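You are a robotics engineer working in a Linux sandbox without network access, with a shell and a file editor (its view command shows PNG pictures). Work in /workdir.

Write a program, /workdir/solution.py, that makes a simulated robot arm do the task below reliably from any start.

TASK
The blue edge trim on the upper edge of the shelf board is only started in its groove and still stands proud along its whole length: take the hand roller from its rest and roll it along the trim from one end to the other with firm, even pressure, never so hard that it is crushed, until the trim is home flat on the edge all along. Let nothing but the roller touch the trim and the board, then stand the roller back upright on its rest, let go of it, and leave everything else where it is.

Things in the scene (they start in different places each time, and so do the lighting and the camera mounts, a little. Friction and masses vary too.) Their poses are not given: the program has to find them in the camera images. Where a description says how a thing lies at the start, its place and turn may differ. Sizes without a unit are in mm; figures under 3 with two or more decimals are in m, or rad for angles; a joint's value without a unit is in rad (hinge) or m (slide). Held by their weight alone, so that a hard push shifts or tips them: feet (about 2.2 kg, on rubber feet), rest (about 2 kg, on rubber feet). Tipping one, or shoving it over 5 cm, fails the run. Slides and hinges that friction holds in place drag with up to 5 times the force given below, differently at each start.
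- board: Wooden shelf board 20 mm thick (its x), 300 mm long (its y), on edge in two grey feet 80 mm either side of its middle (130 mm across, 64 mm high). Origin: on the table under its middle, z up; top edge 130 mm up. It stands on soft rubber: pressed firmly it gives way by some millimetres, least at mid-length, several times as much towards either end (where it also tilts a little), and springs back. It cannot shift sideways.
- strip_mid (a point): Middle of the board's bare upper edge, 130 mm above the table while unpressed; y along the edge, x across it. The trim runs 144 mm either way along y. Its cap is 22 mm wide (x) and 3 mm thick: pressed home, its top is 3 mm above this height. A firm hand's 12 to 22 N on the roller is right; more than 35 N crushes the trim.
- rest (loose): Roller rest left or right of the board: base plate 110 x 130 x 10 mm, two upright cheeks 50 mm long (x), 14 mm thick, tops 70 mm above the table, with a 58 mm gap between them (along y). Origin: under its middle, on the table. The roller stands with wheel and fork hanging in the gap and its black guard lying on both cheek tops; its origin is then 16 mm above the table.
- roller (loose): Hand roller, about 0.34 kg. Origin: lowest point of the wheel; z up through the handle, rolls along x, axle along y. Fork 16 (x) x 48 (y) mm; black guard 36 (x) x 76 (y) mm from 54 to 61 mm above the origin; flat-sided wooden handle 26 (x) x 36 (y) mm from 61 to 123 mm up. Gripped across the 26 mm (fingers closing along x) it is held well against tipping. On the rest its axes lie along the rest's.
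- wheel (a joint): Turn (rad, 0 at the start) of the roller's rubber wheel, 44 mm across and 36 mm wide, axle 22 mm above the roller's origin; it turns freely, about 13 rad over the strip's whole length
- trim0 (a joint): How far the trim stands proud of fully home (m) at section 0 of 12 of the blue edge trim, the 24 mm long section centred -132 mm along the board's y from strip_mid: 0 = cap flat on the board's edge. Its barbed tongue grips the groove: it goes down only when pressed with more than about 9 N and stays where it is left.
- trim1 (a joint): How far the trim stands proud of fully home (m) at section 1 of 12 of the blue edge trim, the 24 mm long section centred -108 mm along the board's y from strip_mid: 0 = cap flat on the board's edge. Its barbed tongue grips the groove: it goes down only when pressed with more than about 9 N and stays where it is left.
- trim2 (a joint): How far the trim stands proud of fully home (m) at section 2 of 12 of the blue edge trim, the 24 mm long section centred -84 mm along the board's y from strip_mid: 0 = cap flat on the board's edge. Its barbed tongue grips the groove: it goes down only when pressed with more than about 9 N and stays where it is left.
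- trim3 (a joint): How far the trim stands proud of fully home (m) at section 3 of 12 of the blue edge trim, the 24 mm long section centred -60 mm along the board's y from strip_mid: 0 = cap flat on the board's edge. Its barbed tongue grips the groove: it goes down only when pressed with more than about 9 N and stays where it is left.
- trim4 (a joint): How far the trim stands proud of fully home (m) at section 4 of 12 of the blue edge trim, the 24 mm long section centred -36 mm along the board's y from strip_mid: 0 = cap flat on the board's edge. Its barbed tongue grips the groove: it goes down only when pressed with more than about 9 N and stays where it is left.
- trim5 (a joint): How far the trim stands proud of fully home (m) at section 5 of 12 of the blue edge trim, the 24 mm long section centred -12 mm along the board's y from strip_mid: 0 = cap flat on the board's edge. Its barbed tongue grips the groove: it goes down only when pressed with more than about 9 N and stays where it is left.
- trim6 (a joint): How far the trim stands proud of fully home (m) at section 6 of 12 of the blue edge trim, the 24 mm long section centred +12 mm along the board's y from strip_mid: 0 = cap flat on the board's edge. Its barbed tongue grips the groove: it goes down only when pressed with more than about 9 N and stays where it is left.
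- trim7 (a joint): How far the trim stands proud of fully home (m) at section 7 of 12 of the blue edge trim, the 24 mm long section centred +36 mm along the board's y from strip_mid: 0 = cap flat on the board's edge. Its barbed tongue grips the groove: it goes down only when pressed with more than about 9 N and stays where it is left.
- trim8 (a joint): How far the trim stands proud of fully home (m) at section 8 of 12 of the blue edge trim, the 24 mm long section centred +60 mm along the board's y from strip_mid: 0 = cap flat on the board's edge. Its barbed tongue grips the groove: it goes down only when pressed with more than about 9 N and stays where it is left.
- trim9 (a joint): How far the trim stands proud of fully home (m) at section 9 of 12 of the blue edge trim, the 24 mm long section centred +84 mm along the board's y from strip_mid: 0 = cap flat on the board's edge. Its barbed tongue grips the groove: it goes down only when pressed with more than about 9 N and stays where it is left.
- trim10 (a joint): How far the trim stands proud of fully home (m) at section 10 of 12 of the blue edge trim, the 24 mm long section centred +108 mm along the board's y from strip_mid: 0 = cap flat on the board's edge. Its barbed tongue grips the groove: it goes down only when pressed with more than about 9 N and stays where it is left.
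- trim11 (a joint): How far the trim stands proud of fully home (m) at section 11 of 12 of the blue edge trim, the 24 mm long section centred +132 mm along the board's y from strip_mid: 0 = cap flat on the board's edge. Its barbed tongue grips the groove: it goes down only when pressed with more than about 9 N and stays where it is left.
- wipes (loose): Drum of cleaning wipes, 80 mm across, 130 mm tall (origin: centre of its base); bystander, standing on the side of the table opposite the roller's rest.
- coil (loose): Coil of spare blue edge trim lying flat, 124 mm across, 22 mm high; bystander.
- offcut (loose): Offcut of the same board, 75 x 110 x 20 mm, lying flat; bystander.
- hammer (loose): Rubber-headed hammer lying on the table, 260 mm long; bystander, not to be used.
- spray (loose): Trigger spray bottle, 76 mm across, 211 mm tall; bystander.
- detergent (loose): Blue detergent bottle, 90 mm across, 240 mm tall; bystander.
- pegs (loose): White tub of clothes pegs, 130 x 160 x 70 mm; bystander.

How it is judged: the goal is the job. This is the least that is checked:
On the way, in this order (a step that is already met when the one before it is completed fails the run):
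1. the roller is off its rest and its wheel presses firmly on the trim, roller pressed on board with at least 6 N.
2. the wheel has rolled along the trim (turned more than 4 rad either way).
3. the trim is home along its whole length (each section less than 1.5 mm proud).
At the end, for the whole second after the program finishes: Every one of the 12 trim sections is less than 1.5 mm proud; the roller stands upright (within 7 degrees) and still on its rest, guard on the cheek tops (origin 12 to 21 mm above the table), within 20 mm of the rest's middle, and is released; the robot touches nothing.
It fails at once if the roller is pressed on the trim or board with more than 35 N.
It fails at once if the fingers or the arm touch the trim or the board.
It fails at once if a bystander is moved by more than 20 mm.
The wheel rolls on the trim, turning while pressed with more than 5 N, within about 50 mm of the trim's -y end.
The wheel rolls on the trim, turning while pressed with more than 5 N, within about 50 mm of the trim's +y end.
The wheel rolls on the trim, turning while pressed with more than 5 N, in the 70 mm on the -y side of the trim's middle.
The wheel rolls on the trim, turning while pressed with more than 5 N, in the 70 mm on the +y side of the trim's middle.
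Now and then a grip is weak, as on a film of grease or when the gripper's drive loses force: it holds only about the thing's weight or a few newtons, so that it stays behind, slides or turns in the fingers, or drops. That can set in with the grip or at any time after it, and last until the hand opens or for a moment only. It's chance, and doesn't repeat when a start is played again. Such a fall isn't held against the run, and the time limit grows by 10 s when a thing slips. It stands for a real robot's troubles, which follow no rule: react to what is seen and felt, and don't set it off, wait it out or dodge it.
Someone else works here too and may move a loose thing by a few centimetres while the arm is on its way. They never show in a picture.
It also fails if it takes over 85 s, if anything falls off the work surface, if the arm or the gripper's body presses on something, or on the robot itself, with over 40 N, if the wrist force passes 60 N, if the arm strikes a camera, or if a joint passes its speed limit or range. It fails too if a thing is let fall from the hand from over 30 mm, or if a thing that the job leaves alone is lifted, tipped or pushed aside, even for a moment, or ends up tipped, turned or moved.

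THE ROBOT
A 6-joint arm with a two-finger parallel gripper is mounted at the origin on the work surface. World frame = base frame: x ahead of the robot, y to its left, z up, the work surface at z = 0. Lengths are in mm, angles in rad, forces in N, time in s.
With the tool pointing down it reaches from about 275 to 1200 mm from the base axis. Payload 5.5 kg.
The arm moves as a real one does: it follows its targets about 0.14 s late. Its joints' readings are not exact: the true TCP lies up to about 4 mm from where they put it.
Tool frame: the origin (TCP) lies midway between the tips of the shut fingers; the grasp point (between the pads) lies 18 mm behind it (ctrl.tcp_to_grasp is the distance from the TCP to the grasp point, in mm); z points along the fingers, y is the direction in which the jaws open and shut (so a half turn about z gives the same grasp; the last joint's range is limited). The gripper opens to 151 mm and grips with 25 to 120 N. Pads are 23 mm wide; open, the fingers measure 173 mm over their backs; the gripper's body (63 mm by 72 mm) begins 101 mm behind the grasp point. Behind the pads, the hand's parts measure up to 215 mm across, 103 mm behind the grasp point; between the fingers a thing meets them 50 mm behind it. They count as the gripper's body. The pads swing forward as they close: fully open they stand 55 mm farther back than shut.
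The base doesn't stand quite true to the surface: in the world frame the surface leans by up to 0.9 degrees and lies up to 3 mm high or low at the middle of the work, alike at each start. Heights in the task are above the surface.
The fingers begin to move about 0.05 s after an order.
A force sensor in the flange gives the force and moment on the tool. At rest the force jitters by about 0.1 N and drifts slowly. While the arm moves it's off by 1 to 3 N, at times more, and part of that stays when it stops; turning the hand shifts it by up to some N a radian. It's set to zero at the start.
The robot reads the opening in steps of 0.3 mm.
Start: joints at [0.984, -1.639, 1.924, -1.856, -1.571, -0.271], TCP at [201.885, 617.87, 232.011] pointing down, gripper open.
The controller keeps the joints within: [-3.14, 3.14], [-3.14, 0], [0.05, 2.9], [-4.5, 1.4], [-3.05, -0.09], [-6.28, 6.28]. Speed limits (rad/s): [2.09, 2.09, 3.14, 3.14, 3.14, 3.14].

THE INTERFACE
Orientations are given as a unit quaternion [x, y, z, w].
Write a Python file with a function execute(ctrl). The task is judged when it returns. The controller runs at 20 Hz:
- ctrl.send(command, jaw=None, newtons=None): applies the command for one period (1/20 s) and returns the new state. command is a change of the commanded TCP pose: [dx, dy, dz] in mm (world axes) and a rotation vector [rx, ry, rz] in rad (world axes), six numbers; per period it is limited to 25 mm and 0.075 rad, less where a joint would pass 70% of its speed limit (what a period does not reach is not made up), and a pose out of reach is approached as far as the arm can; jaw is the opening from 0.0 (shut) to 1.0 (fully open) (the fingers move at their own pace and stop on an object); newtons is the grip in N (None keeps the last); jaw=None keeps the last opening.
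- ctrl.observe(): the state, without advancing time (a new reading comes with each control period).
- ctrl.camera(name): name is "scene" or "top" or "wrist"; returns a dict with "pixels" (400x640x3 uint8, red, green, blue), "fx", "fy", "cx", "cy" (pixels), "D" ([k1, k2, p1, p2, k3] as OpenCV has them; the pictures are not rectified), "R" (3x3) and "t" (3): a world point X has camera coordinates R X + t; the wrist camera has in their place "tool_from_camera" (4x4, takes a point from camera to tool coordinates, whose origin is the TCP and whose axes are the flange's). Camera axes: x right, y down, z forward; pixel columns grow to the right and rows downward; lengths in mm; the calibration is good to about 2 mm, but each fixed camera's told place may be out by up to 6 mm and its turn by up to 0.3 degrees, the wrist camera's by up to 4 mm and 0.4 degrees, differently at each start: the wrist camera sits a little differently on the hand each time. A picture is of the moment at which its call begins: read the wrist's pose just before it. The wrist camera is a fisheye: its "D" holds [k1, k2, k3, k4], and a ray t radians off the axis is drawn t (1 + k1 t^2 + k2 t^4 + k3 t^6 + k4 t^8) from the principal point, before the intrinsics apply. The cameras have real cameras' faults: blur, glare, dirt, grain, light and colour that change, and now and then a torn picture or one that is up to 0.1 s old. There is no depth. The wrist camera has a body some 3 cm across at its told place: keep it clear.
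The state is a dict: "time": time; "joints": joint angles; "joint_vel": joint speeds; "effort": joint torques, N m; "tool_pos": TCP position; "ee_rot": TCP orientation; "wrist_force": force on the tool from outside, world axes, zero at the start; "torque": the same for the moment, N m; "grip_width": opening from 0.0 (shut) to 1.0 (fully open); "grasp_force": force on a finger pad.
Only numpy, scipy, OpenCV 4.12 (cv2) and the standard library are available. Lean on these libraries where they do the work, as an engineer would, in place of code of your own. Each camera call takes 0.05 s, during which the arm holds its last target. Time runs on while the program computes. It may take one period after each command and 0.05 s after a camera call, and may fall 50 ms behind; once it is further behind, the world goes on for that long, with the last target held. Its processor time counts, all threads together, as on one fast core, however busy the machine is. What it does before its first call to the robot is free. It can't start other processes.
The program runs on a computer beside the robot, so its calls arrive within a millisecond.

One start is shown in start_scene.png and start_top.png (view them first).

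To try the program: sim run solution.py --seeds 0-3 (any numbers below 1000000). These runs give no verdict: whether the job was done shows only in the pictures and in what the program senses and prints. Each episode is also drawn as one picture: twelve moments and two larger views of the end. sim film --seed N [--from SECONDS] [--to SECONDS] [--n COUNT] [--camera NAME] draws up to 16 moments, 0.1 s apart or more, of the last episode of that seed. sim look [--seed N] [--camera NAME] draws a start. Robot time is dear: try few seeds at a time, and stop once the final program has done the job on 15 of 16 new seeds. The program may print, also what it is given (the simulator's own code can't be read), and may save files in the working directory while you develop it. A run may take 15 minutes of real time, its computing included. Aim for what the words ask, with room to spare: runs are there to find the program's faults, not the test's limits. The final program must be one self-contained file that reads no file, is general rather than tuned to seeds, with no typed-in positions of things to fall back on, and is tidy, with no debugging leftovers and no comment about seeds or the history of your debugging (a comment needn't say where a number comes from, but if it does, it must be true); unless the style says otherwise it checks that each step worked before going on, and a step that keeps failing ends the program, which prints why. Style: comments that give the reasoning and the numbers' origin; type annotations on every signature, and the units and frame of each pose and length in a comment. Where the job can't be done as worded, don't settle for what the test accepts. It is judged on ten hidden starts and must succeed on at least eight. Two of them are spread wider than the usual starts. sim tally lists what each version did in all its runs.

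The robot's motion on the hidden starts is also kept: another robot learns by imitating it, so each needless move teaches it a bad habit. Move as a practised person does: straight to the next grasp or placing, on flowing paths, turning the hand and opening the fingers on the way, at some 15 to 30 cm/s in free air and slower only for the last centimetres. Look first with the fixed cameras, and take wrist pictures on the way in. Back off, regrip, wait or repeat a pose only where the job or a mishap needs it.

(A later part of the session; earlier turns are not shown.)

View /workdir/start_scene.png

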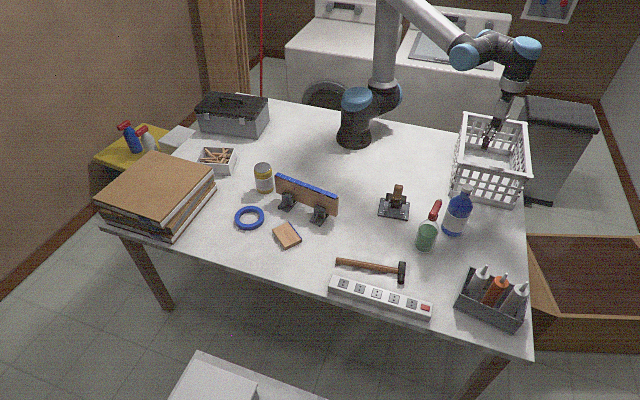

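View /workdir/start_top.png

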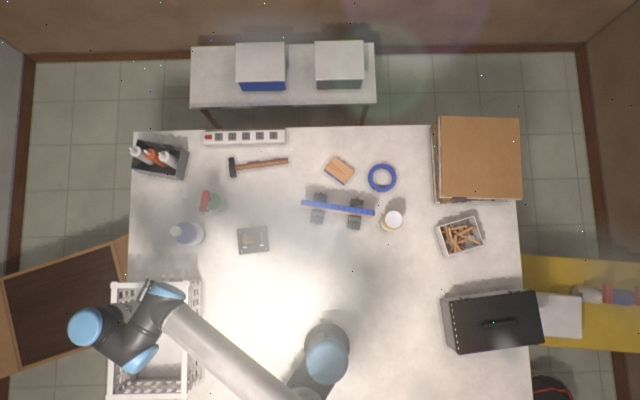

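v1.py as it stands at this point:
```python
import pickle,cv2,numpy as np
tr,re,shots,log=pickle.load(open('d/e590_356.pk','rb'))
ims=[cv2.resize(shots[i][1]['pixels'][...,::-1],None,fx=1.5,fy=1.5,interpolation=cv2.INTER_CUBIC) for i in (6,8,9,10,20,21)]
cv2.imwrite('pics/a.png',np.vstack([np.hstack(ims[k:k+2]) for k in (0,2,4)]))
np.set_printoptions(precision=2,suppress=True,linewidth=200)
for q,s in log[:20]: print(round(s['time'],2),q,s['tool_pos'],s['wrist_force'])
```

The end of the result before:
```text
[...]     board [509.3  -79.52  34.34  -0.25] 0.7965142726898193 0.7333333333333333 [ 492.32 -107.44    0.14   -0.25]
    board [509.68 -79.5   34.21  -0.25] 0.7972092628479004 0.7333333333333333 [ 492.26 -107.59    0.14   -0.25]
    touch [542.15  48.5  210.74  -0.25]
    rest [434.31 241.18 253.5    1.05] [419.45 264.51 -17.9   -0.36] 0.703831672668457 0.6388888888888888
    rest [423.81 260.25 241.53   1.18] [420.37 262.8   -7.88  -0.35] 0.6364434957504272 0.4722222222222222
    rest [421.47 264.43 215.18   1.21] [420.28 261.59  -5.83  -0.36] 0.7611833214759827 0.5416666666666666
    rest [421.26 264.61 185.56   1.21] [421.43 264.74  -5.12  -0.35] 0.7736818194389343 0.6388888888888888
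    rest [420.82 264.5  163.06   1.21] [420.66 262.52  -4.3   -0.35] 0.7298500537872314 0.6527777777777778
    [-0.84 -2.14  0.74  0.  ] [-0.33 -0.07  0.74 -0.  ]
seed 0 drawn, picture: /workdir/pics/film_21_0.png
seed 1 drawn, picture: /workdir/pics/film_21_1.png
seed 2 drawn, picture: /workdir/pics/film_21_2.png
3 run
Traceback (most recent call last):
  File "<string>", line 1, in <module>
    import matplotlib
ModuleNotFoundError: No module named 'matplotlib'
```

```bash
cd /workdir; cat > pl.py <<'E'
import pickle,cv2,numpy as np,sys
def load(n): return pickle.load(open(f'd/r{n}.pk','rb'))
def panel(x,ys,title,W=900,H=230,yl=None):
    im=np.full((H,W,3),255,np.uint8); ys=np.array(ys).reshape(-1,len(x)); lo,hi=yl or (ys.min(),ys.max()+1e-6)
    X=lambda v:50+(v-x.min())/np.ptp(x)*(W-60); Y=lambda v:H-20-(v-lo)/(hi-lo)*(H-35)
    for v in np.linspace(lo,hi,6): cv2.line(im,(50,int(Y(v))),(W,int(Y(v))),(220,)*3);cv2.putText(im,f'{v:.2f}',(0,int(Y(v))),0,.4,0)
    for v in np.linspace(x.min(),x.max(),11): cv2.putText(im,f'{v:.1f}',(int(X(v))-20,H-3),0,.4,0)
    for y,c in zip(ys,[(0,0,220),(0,160,0),(220,0,0),(0,0,0)]): cv2.polylines(im,[np.c_[X(x),Y(y)].astype(np.int32)],False,c,1,cv2.LINE_AA)
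    cv2.putText(im,title,(60,12),0,.5,0); return im
def arr(log):
    return {k:np.array([l[2][k] for l in log]) for k in log[0][2]}
def mont(ims,c,f):
    ims=list(ims)
    while len(ims)%c: ims.append(ims[0]*0)
    cv2.imwrite(f,np.vstack([np.hstack(ims[k:k+c]) for k in range(0,len(ims),c)]))
E
cat > v2.py <<'E'
from pl import *
P=[];I=[]
for n in range(3):
    log,shots=load(n);a=arr(log);t=a['time'];F=a['wrist_force'];k=np.where(F[:,2]>8)[0];s=slice(k[0]-25,k[-1]+15)
    P+=[panel(t[s],F[s].T,'F',660),panel(t[s],a['tool_pos'][s,2],'z',660),panel(t,a['torque'].T,'T',660),panel(t,F.T,'F',660),panel(t,a['grasp_force'],'grasp',660),panel(t,a['grip_width']*151,'w',660,yl=(20,35))]
    I+=[shots[i][2]['pixels'][...,::-1] for i in (6,8,13,15,-7,-3)]
mont(P,3,'pics/a.png');mont(I,3,'pics/b.png')
E
python3 v2.py
```

View /workdir/pics/a.png

View /workdir/pics/b.png

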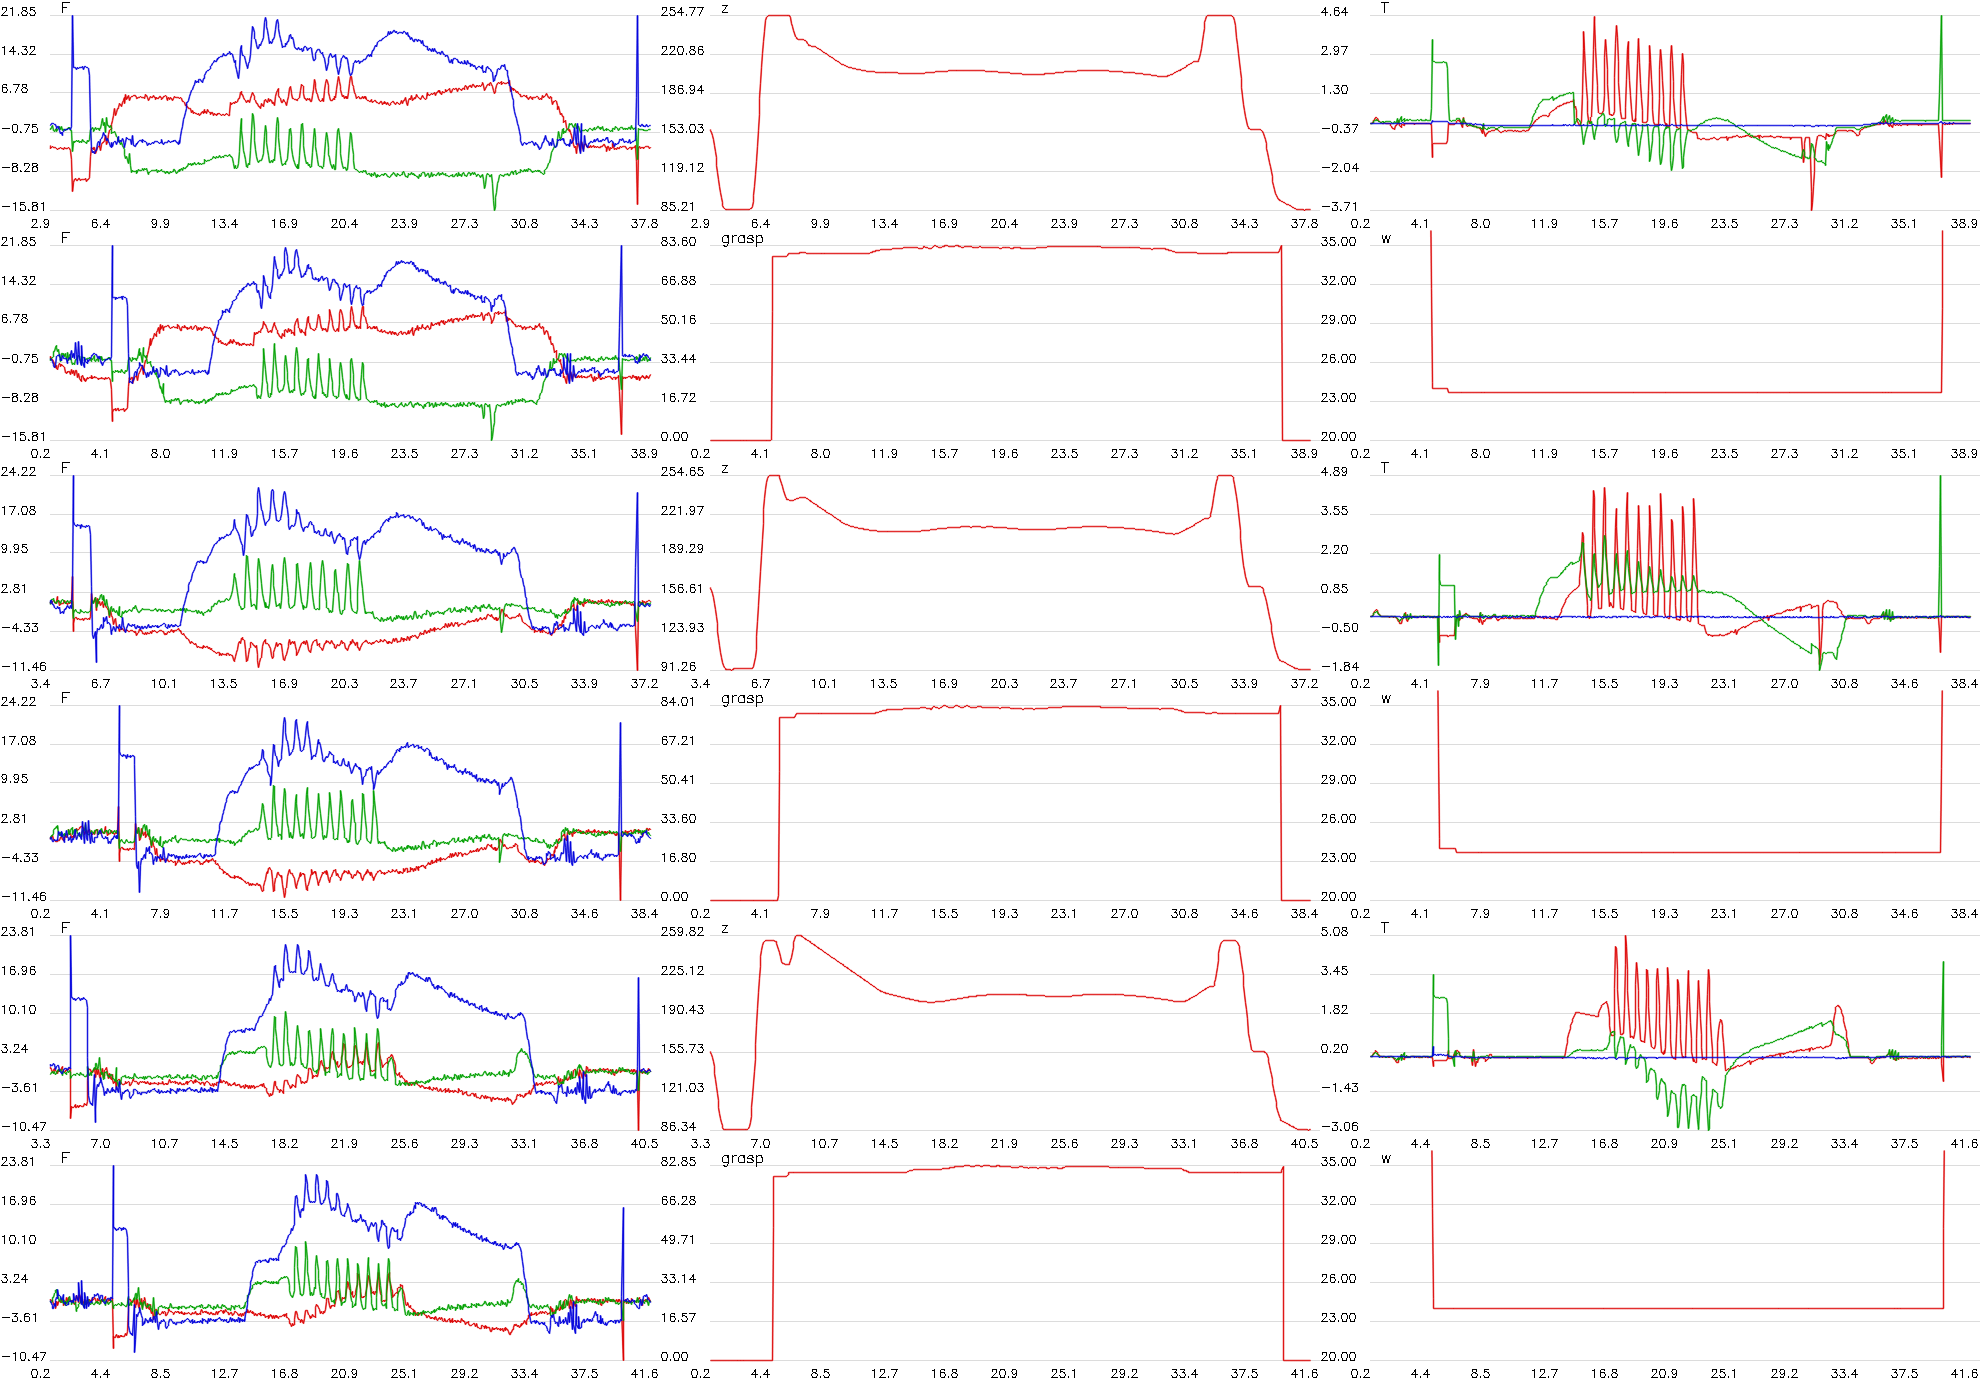

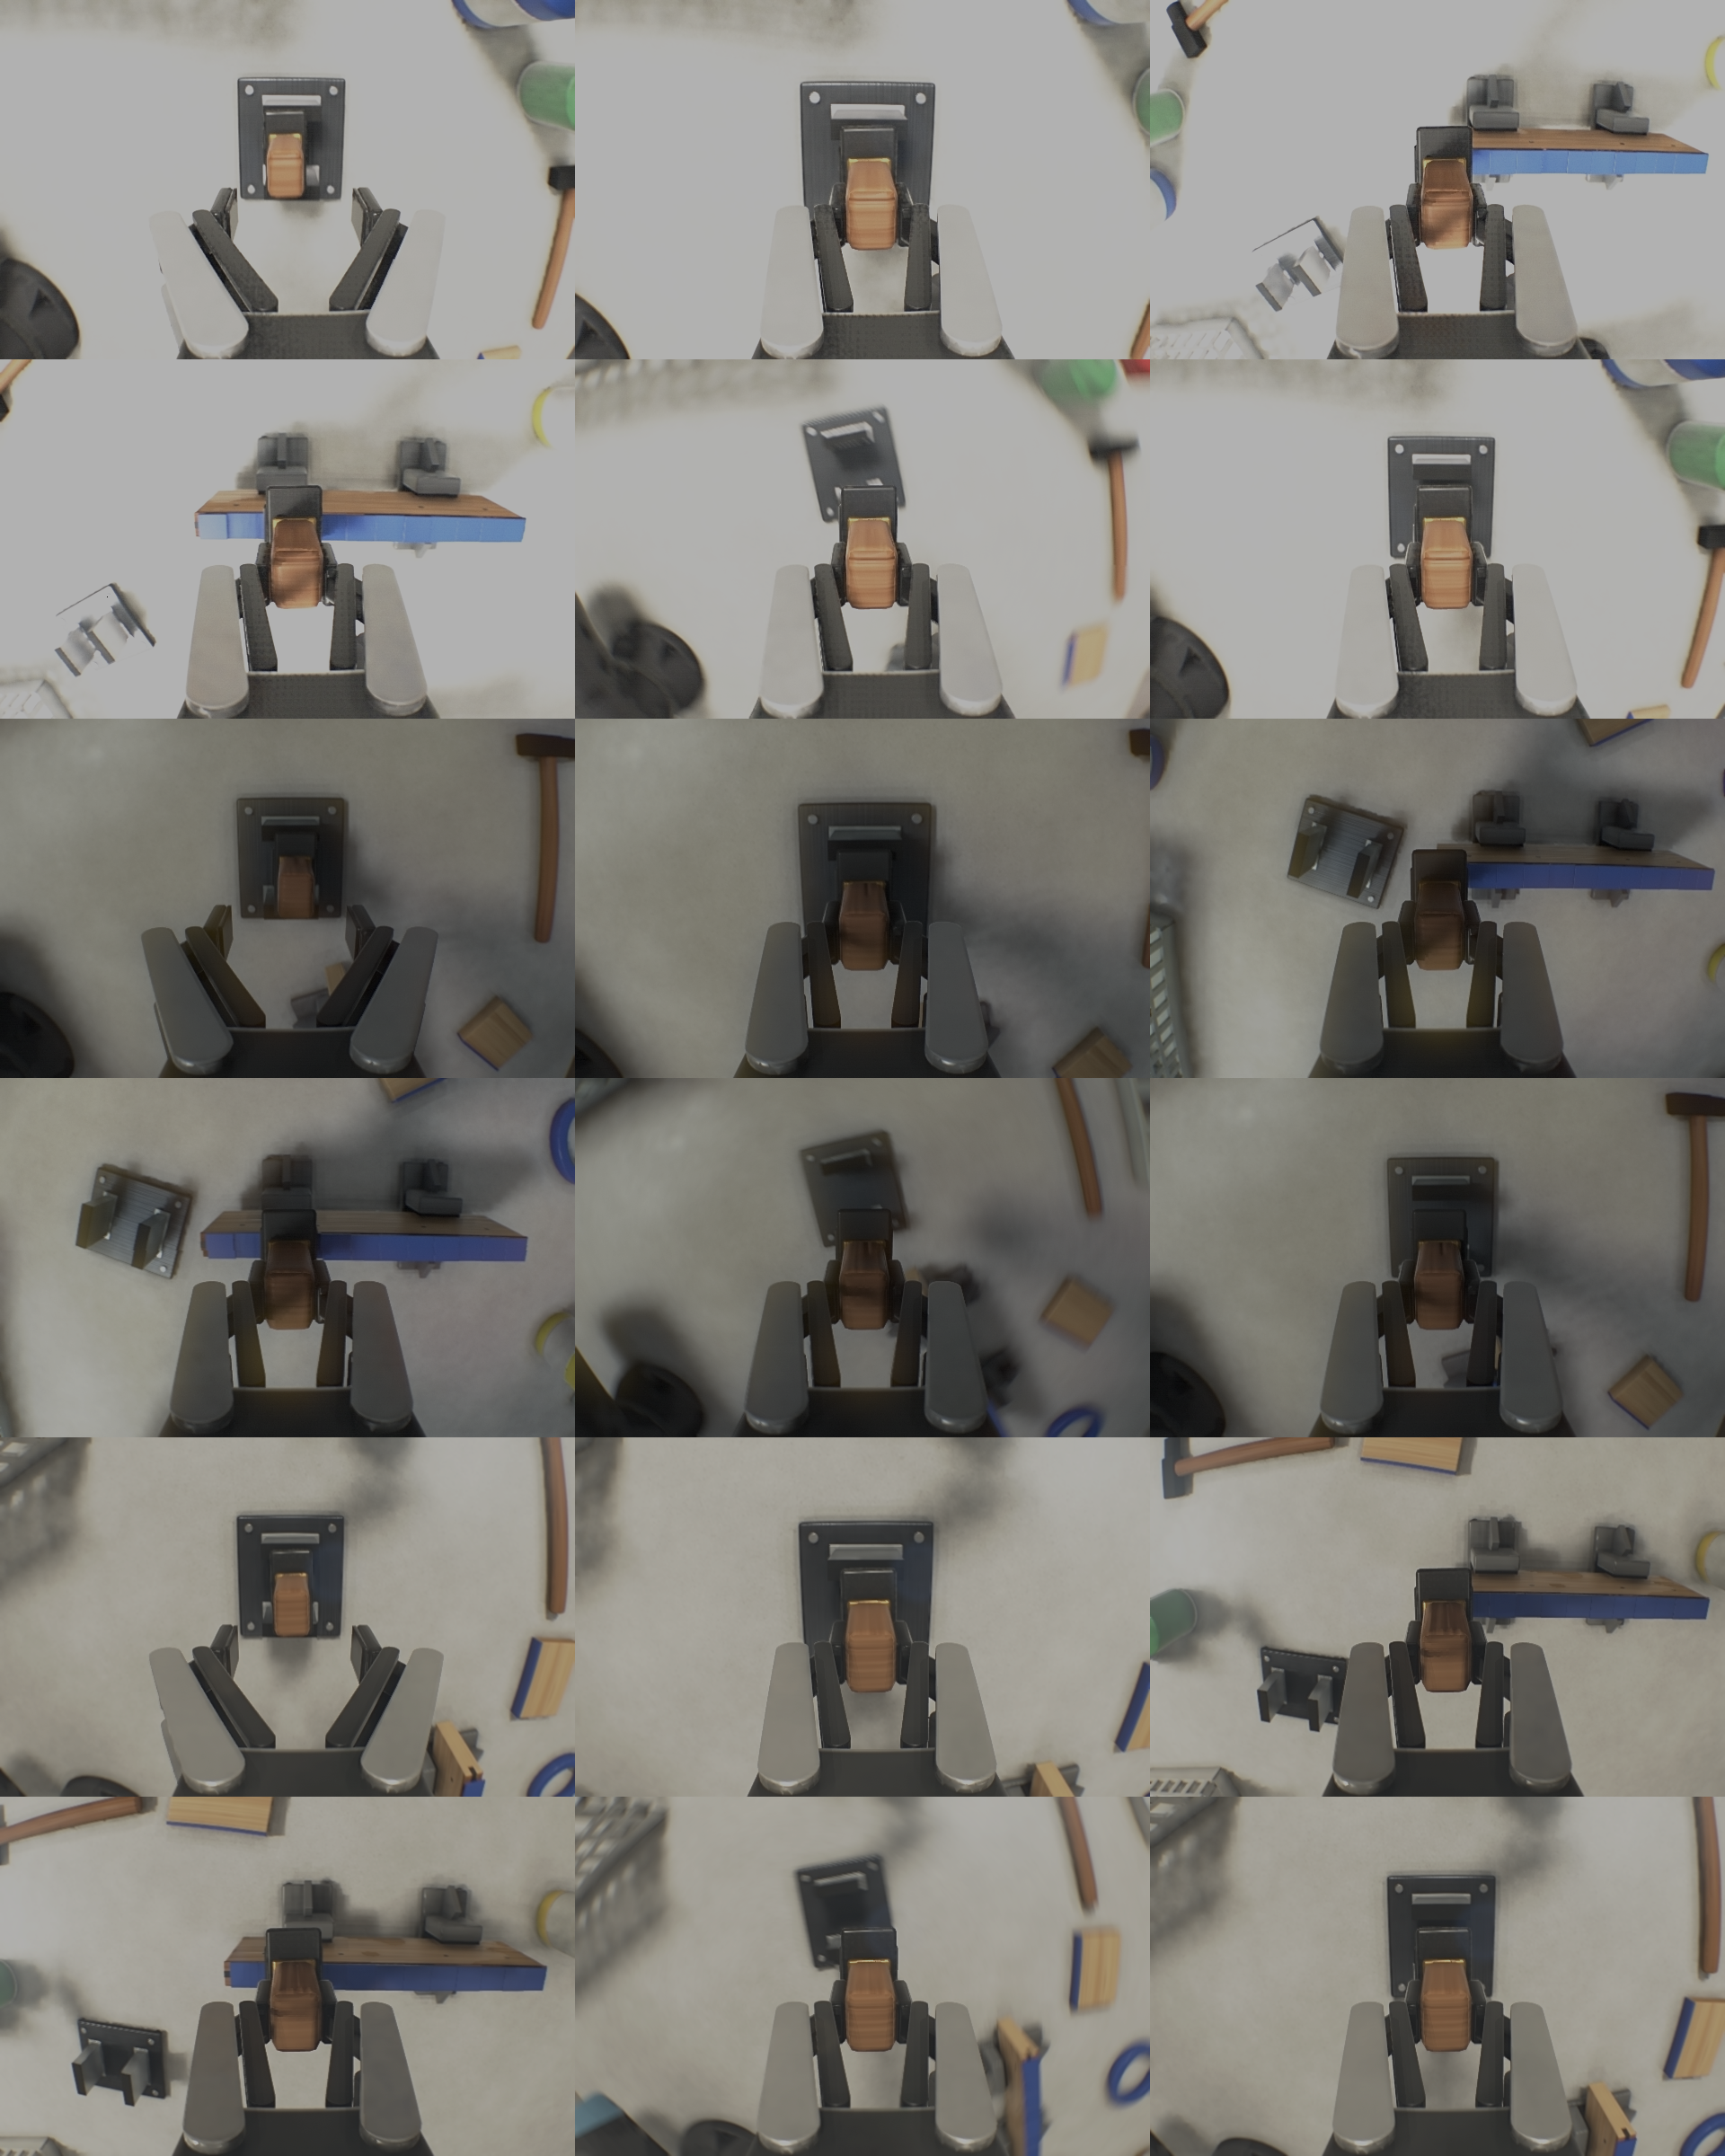

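```bash
cd /workdir; cat > v3.py <<'E'
from pl import *
P=[];np.set_printoptions(precision=3,suppress=True,linewidth=200)
for n in range(3):
    log,shots=load(n);a=arr(log);t=a['time'];F=a['wrist_force'];p=a['tool_pos']
    k=np.where((F[:,2]>1)&(p[:,2]>180)&(p[:,2]<216)&(t>9))[0];k=np.split(k,np.where(np.diff(k)>3)[0]+1)[0];i=np.arange(k[0]-6,k[-1]+1)
    F=F[i]-F[k[0]-16:k[0]-8].mean(0);T=a['torque'][i]-a['torque'][k[0]-16:k[0]-8].mean(0);p=p[i];t=t[i]
    d=p[:,:2]-p[0,:2];j=np.linalg.norm(d,axis=1).argmax();e=d[j]/np.linalg.norm(d[j]);s=d@e-132
    D=-(T[:,0]*e[1]-T[:,1]*e[0])/.37; L=(T[:,:2]@e)/.37
    m=np.argmax(s>-131)
    P+=[panel(-p[:m,2],F[:m,2],'F vs -z',660,300),panel(s,[F[:,2],-F[:,:2]@e,D,L],'F, drag',660,300),panel(s[m:-15],p[m:-15,2],'z',660,300)]
    q=np.arange(j+5,len(s)-25);u=s[q]/132;f=F[q,2]
    A=np.c_[np.ones_like(u),u,-f,-f*u,-f*u*u];c=np.linalg.lstsq(A,p[q,2],rcond=None)[0];print(c,np.std(A@c-p[q,2]))
    u=s/132;f=F[:,2];A=np.c_[np.ones_like(u),u,-f,-f*u,-f*u*u]
    P+=[panel(t,p[:,2]-A@c,'resid',660,300),panel(s,p[:,2]-A@c,'resid',660,300),panel(-p[-30:,2],F[-30:,2],'unload',660,300)]
mont(P,3,'pics/a.png')
log,shots=load(1)
for c,j,s in log:
    if 4.4<s['time']<5.3 or 36<s['time']<37.1: print(round(s['time'],2),round(j,2),round(s['grip_width']*151,1),round(s['grasp_force'],1),s['wrist_force'],s['tool_pos'][2])
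E
python3 v3.py
```

View /workdir/pics/a.png

```text
[206.115   4.532  -0.019   0.231   0.244] 0.06077364446920603
[211.101   4.739  -0.005   0.188   0.244] 0.05219432928633796
[206.796   4.231   0.001   0.105   0.253] 0.052196791410774455
4.45 0.0 55.6 0.0 [ 0.637  0.927 -0.181] 91.26748583331796
4.5 0.0 47.6 0.0 [0.92  1.185 0.324] 91.26782048311102
4.55 0.0 39.6 0.0 [ 0.712  1.105 -0.122] 91.2557706198911
4.6 0.0 31.7 1.8 [5.59  1.087 3.222] 91.62183048241779
4.65 0.0 24.7 55.5 [-4.428 -1.996 24.219] 91.95540300552652
4.7 0.0 23.9 78.5 [-2.934 -1.089 15.718] 92.25461245501602
4.75 0.0 23.9 78.5 [-2.073 -0.507 15.115] 92.26155838004064
4.8 0.0 23.9 78.5 [-1.891 -0.467 15.018] 92.26570398169244
4.85 0.0 23.9 78.5 [-1.878 -0.686 14.808] 92.25703055112425
4.9 0.0 23.9 78.5 [-2.24  -0.862 15.146] 92.26366250160811
4.95 0.0 23.9 78.5 [-1.961 -0.951 14.998] 92.26578258829248
5.0 0.0 23.9 78.5 [-2.195 -1.035 14.919] 92.26580768577276
5.05 0.0 23.9 78.5 [-2.16  -0.779 15.003] 92.27233841568987
5.1 0.0 23.9 78.5 [-2.136 -0.481 14.443] 92.27600937301946
5.15 0.0 23.9 78.5 [-2.139 -0.789 15.152] 92.26936771604714
5.2 0.0 23.9 78.5 [-2.055 -0.709 14.732] 92.2557398116301
5.25 0.0 23.9 78.5 [-2.343 -0.958 14.76 ] 92.25591493009618
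36.05 0.0 23.7 80.4 [ 0.773  0.827 -3.115] 95.58381092065027
36.1 0.0 23.7 80.4 [ 0.725  1.034 -3.197] 95.19055988677128
36.15 0.0 23.7 80.4 [ 0.708  0.832 -3.573] 94.78675200206345
36.2 0.0 23.7 80.4 [ 0.422  0.863 -3.4  ] 94.39278697523417
36.25 0.0 23.7 80.4 [ 0.637  0.941 -3.418] 93.98439153211247
36.3 0.0 23.7 80.4 [ 0.368  1.13  -3.266] 93.59823777937878
36.35 0.0 23.7 80.4 [ 0.729  0.855 -3.237] 93.18015095443144
36.4 0.0 23.7 80.4 [ 0.775  0.688 -3.167] 92.79055982207437
36.45 0.0 23.7 81.9 [-3.735 -0.593  7.291] 92.45246298088428
36.55 0.46 23.7 83.8 [-11.463  -2.665  21.045] 92.31912355445604
36.6 0.46 30.1 0.0 [0.868 0.658 0.337] 91.97259940759523
36.65 0.46 38.1 0.0 [0.994 0.983 0.201] 91.7955928198035
36.7 0.46 46.1 0.0 [0.635 0.866 0.586] 91.70237930464637
36.75 0.46 54.0 0.0 [0.925 0.597 0.67 ] 91.67754852872326
36.8 0.46 62.0 0.0 [0.639 0.677 0.711] 91.67477125495354
36.85 0.46 69.2 0.0 [1.247 0.871 0.614] 91.65102121770033
36.9 0.46 70.0 0.0 [0.849 0.585 0.253] 91.65193961919593
36.95 0.46 70.0 0.0 [1.071 0.33  0.227] 91.6725132638249
37.0 0.46 70.0 0.0 [0.753 0.546 0.079] 91.66620302999023
37.05 0.46 70.0 0.0 [1.052 0.699 0.514] 91.66321087430141
```

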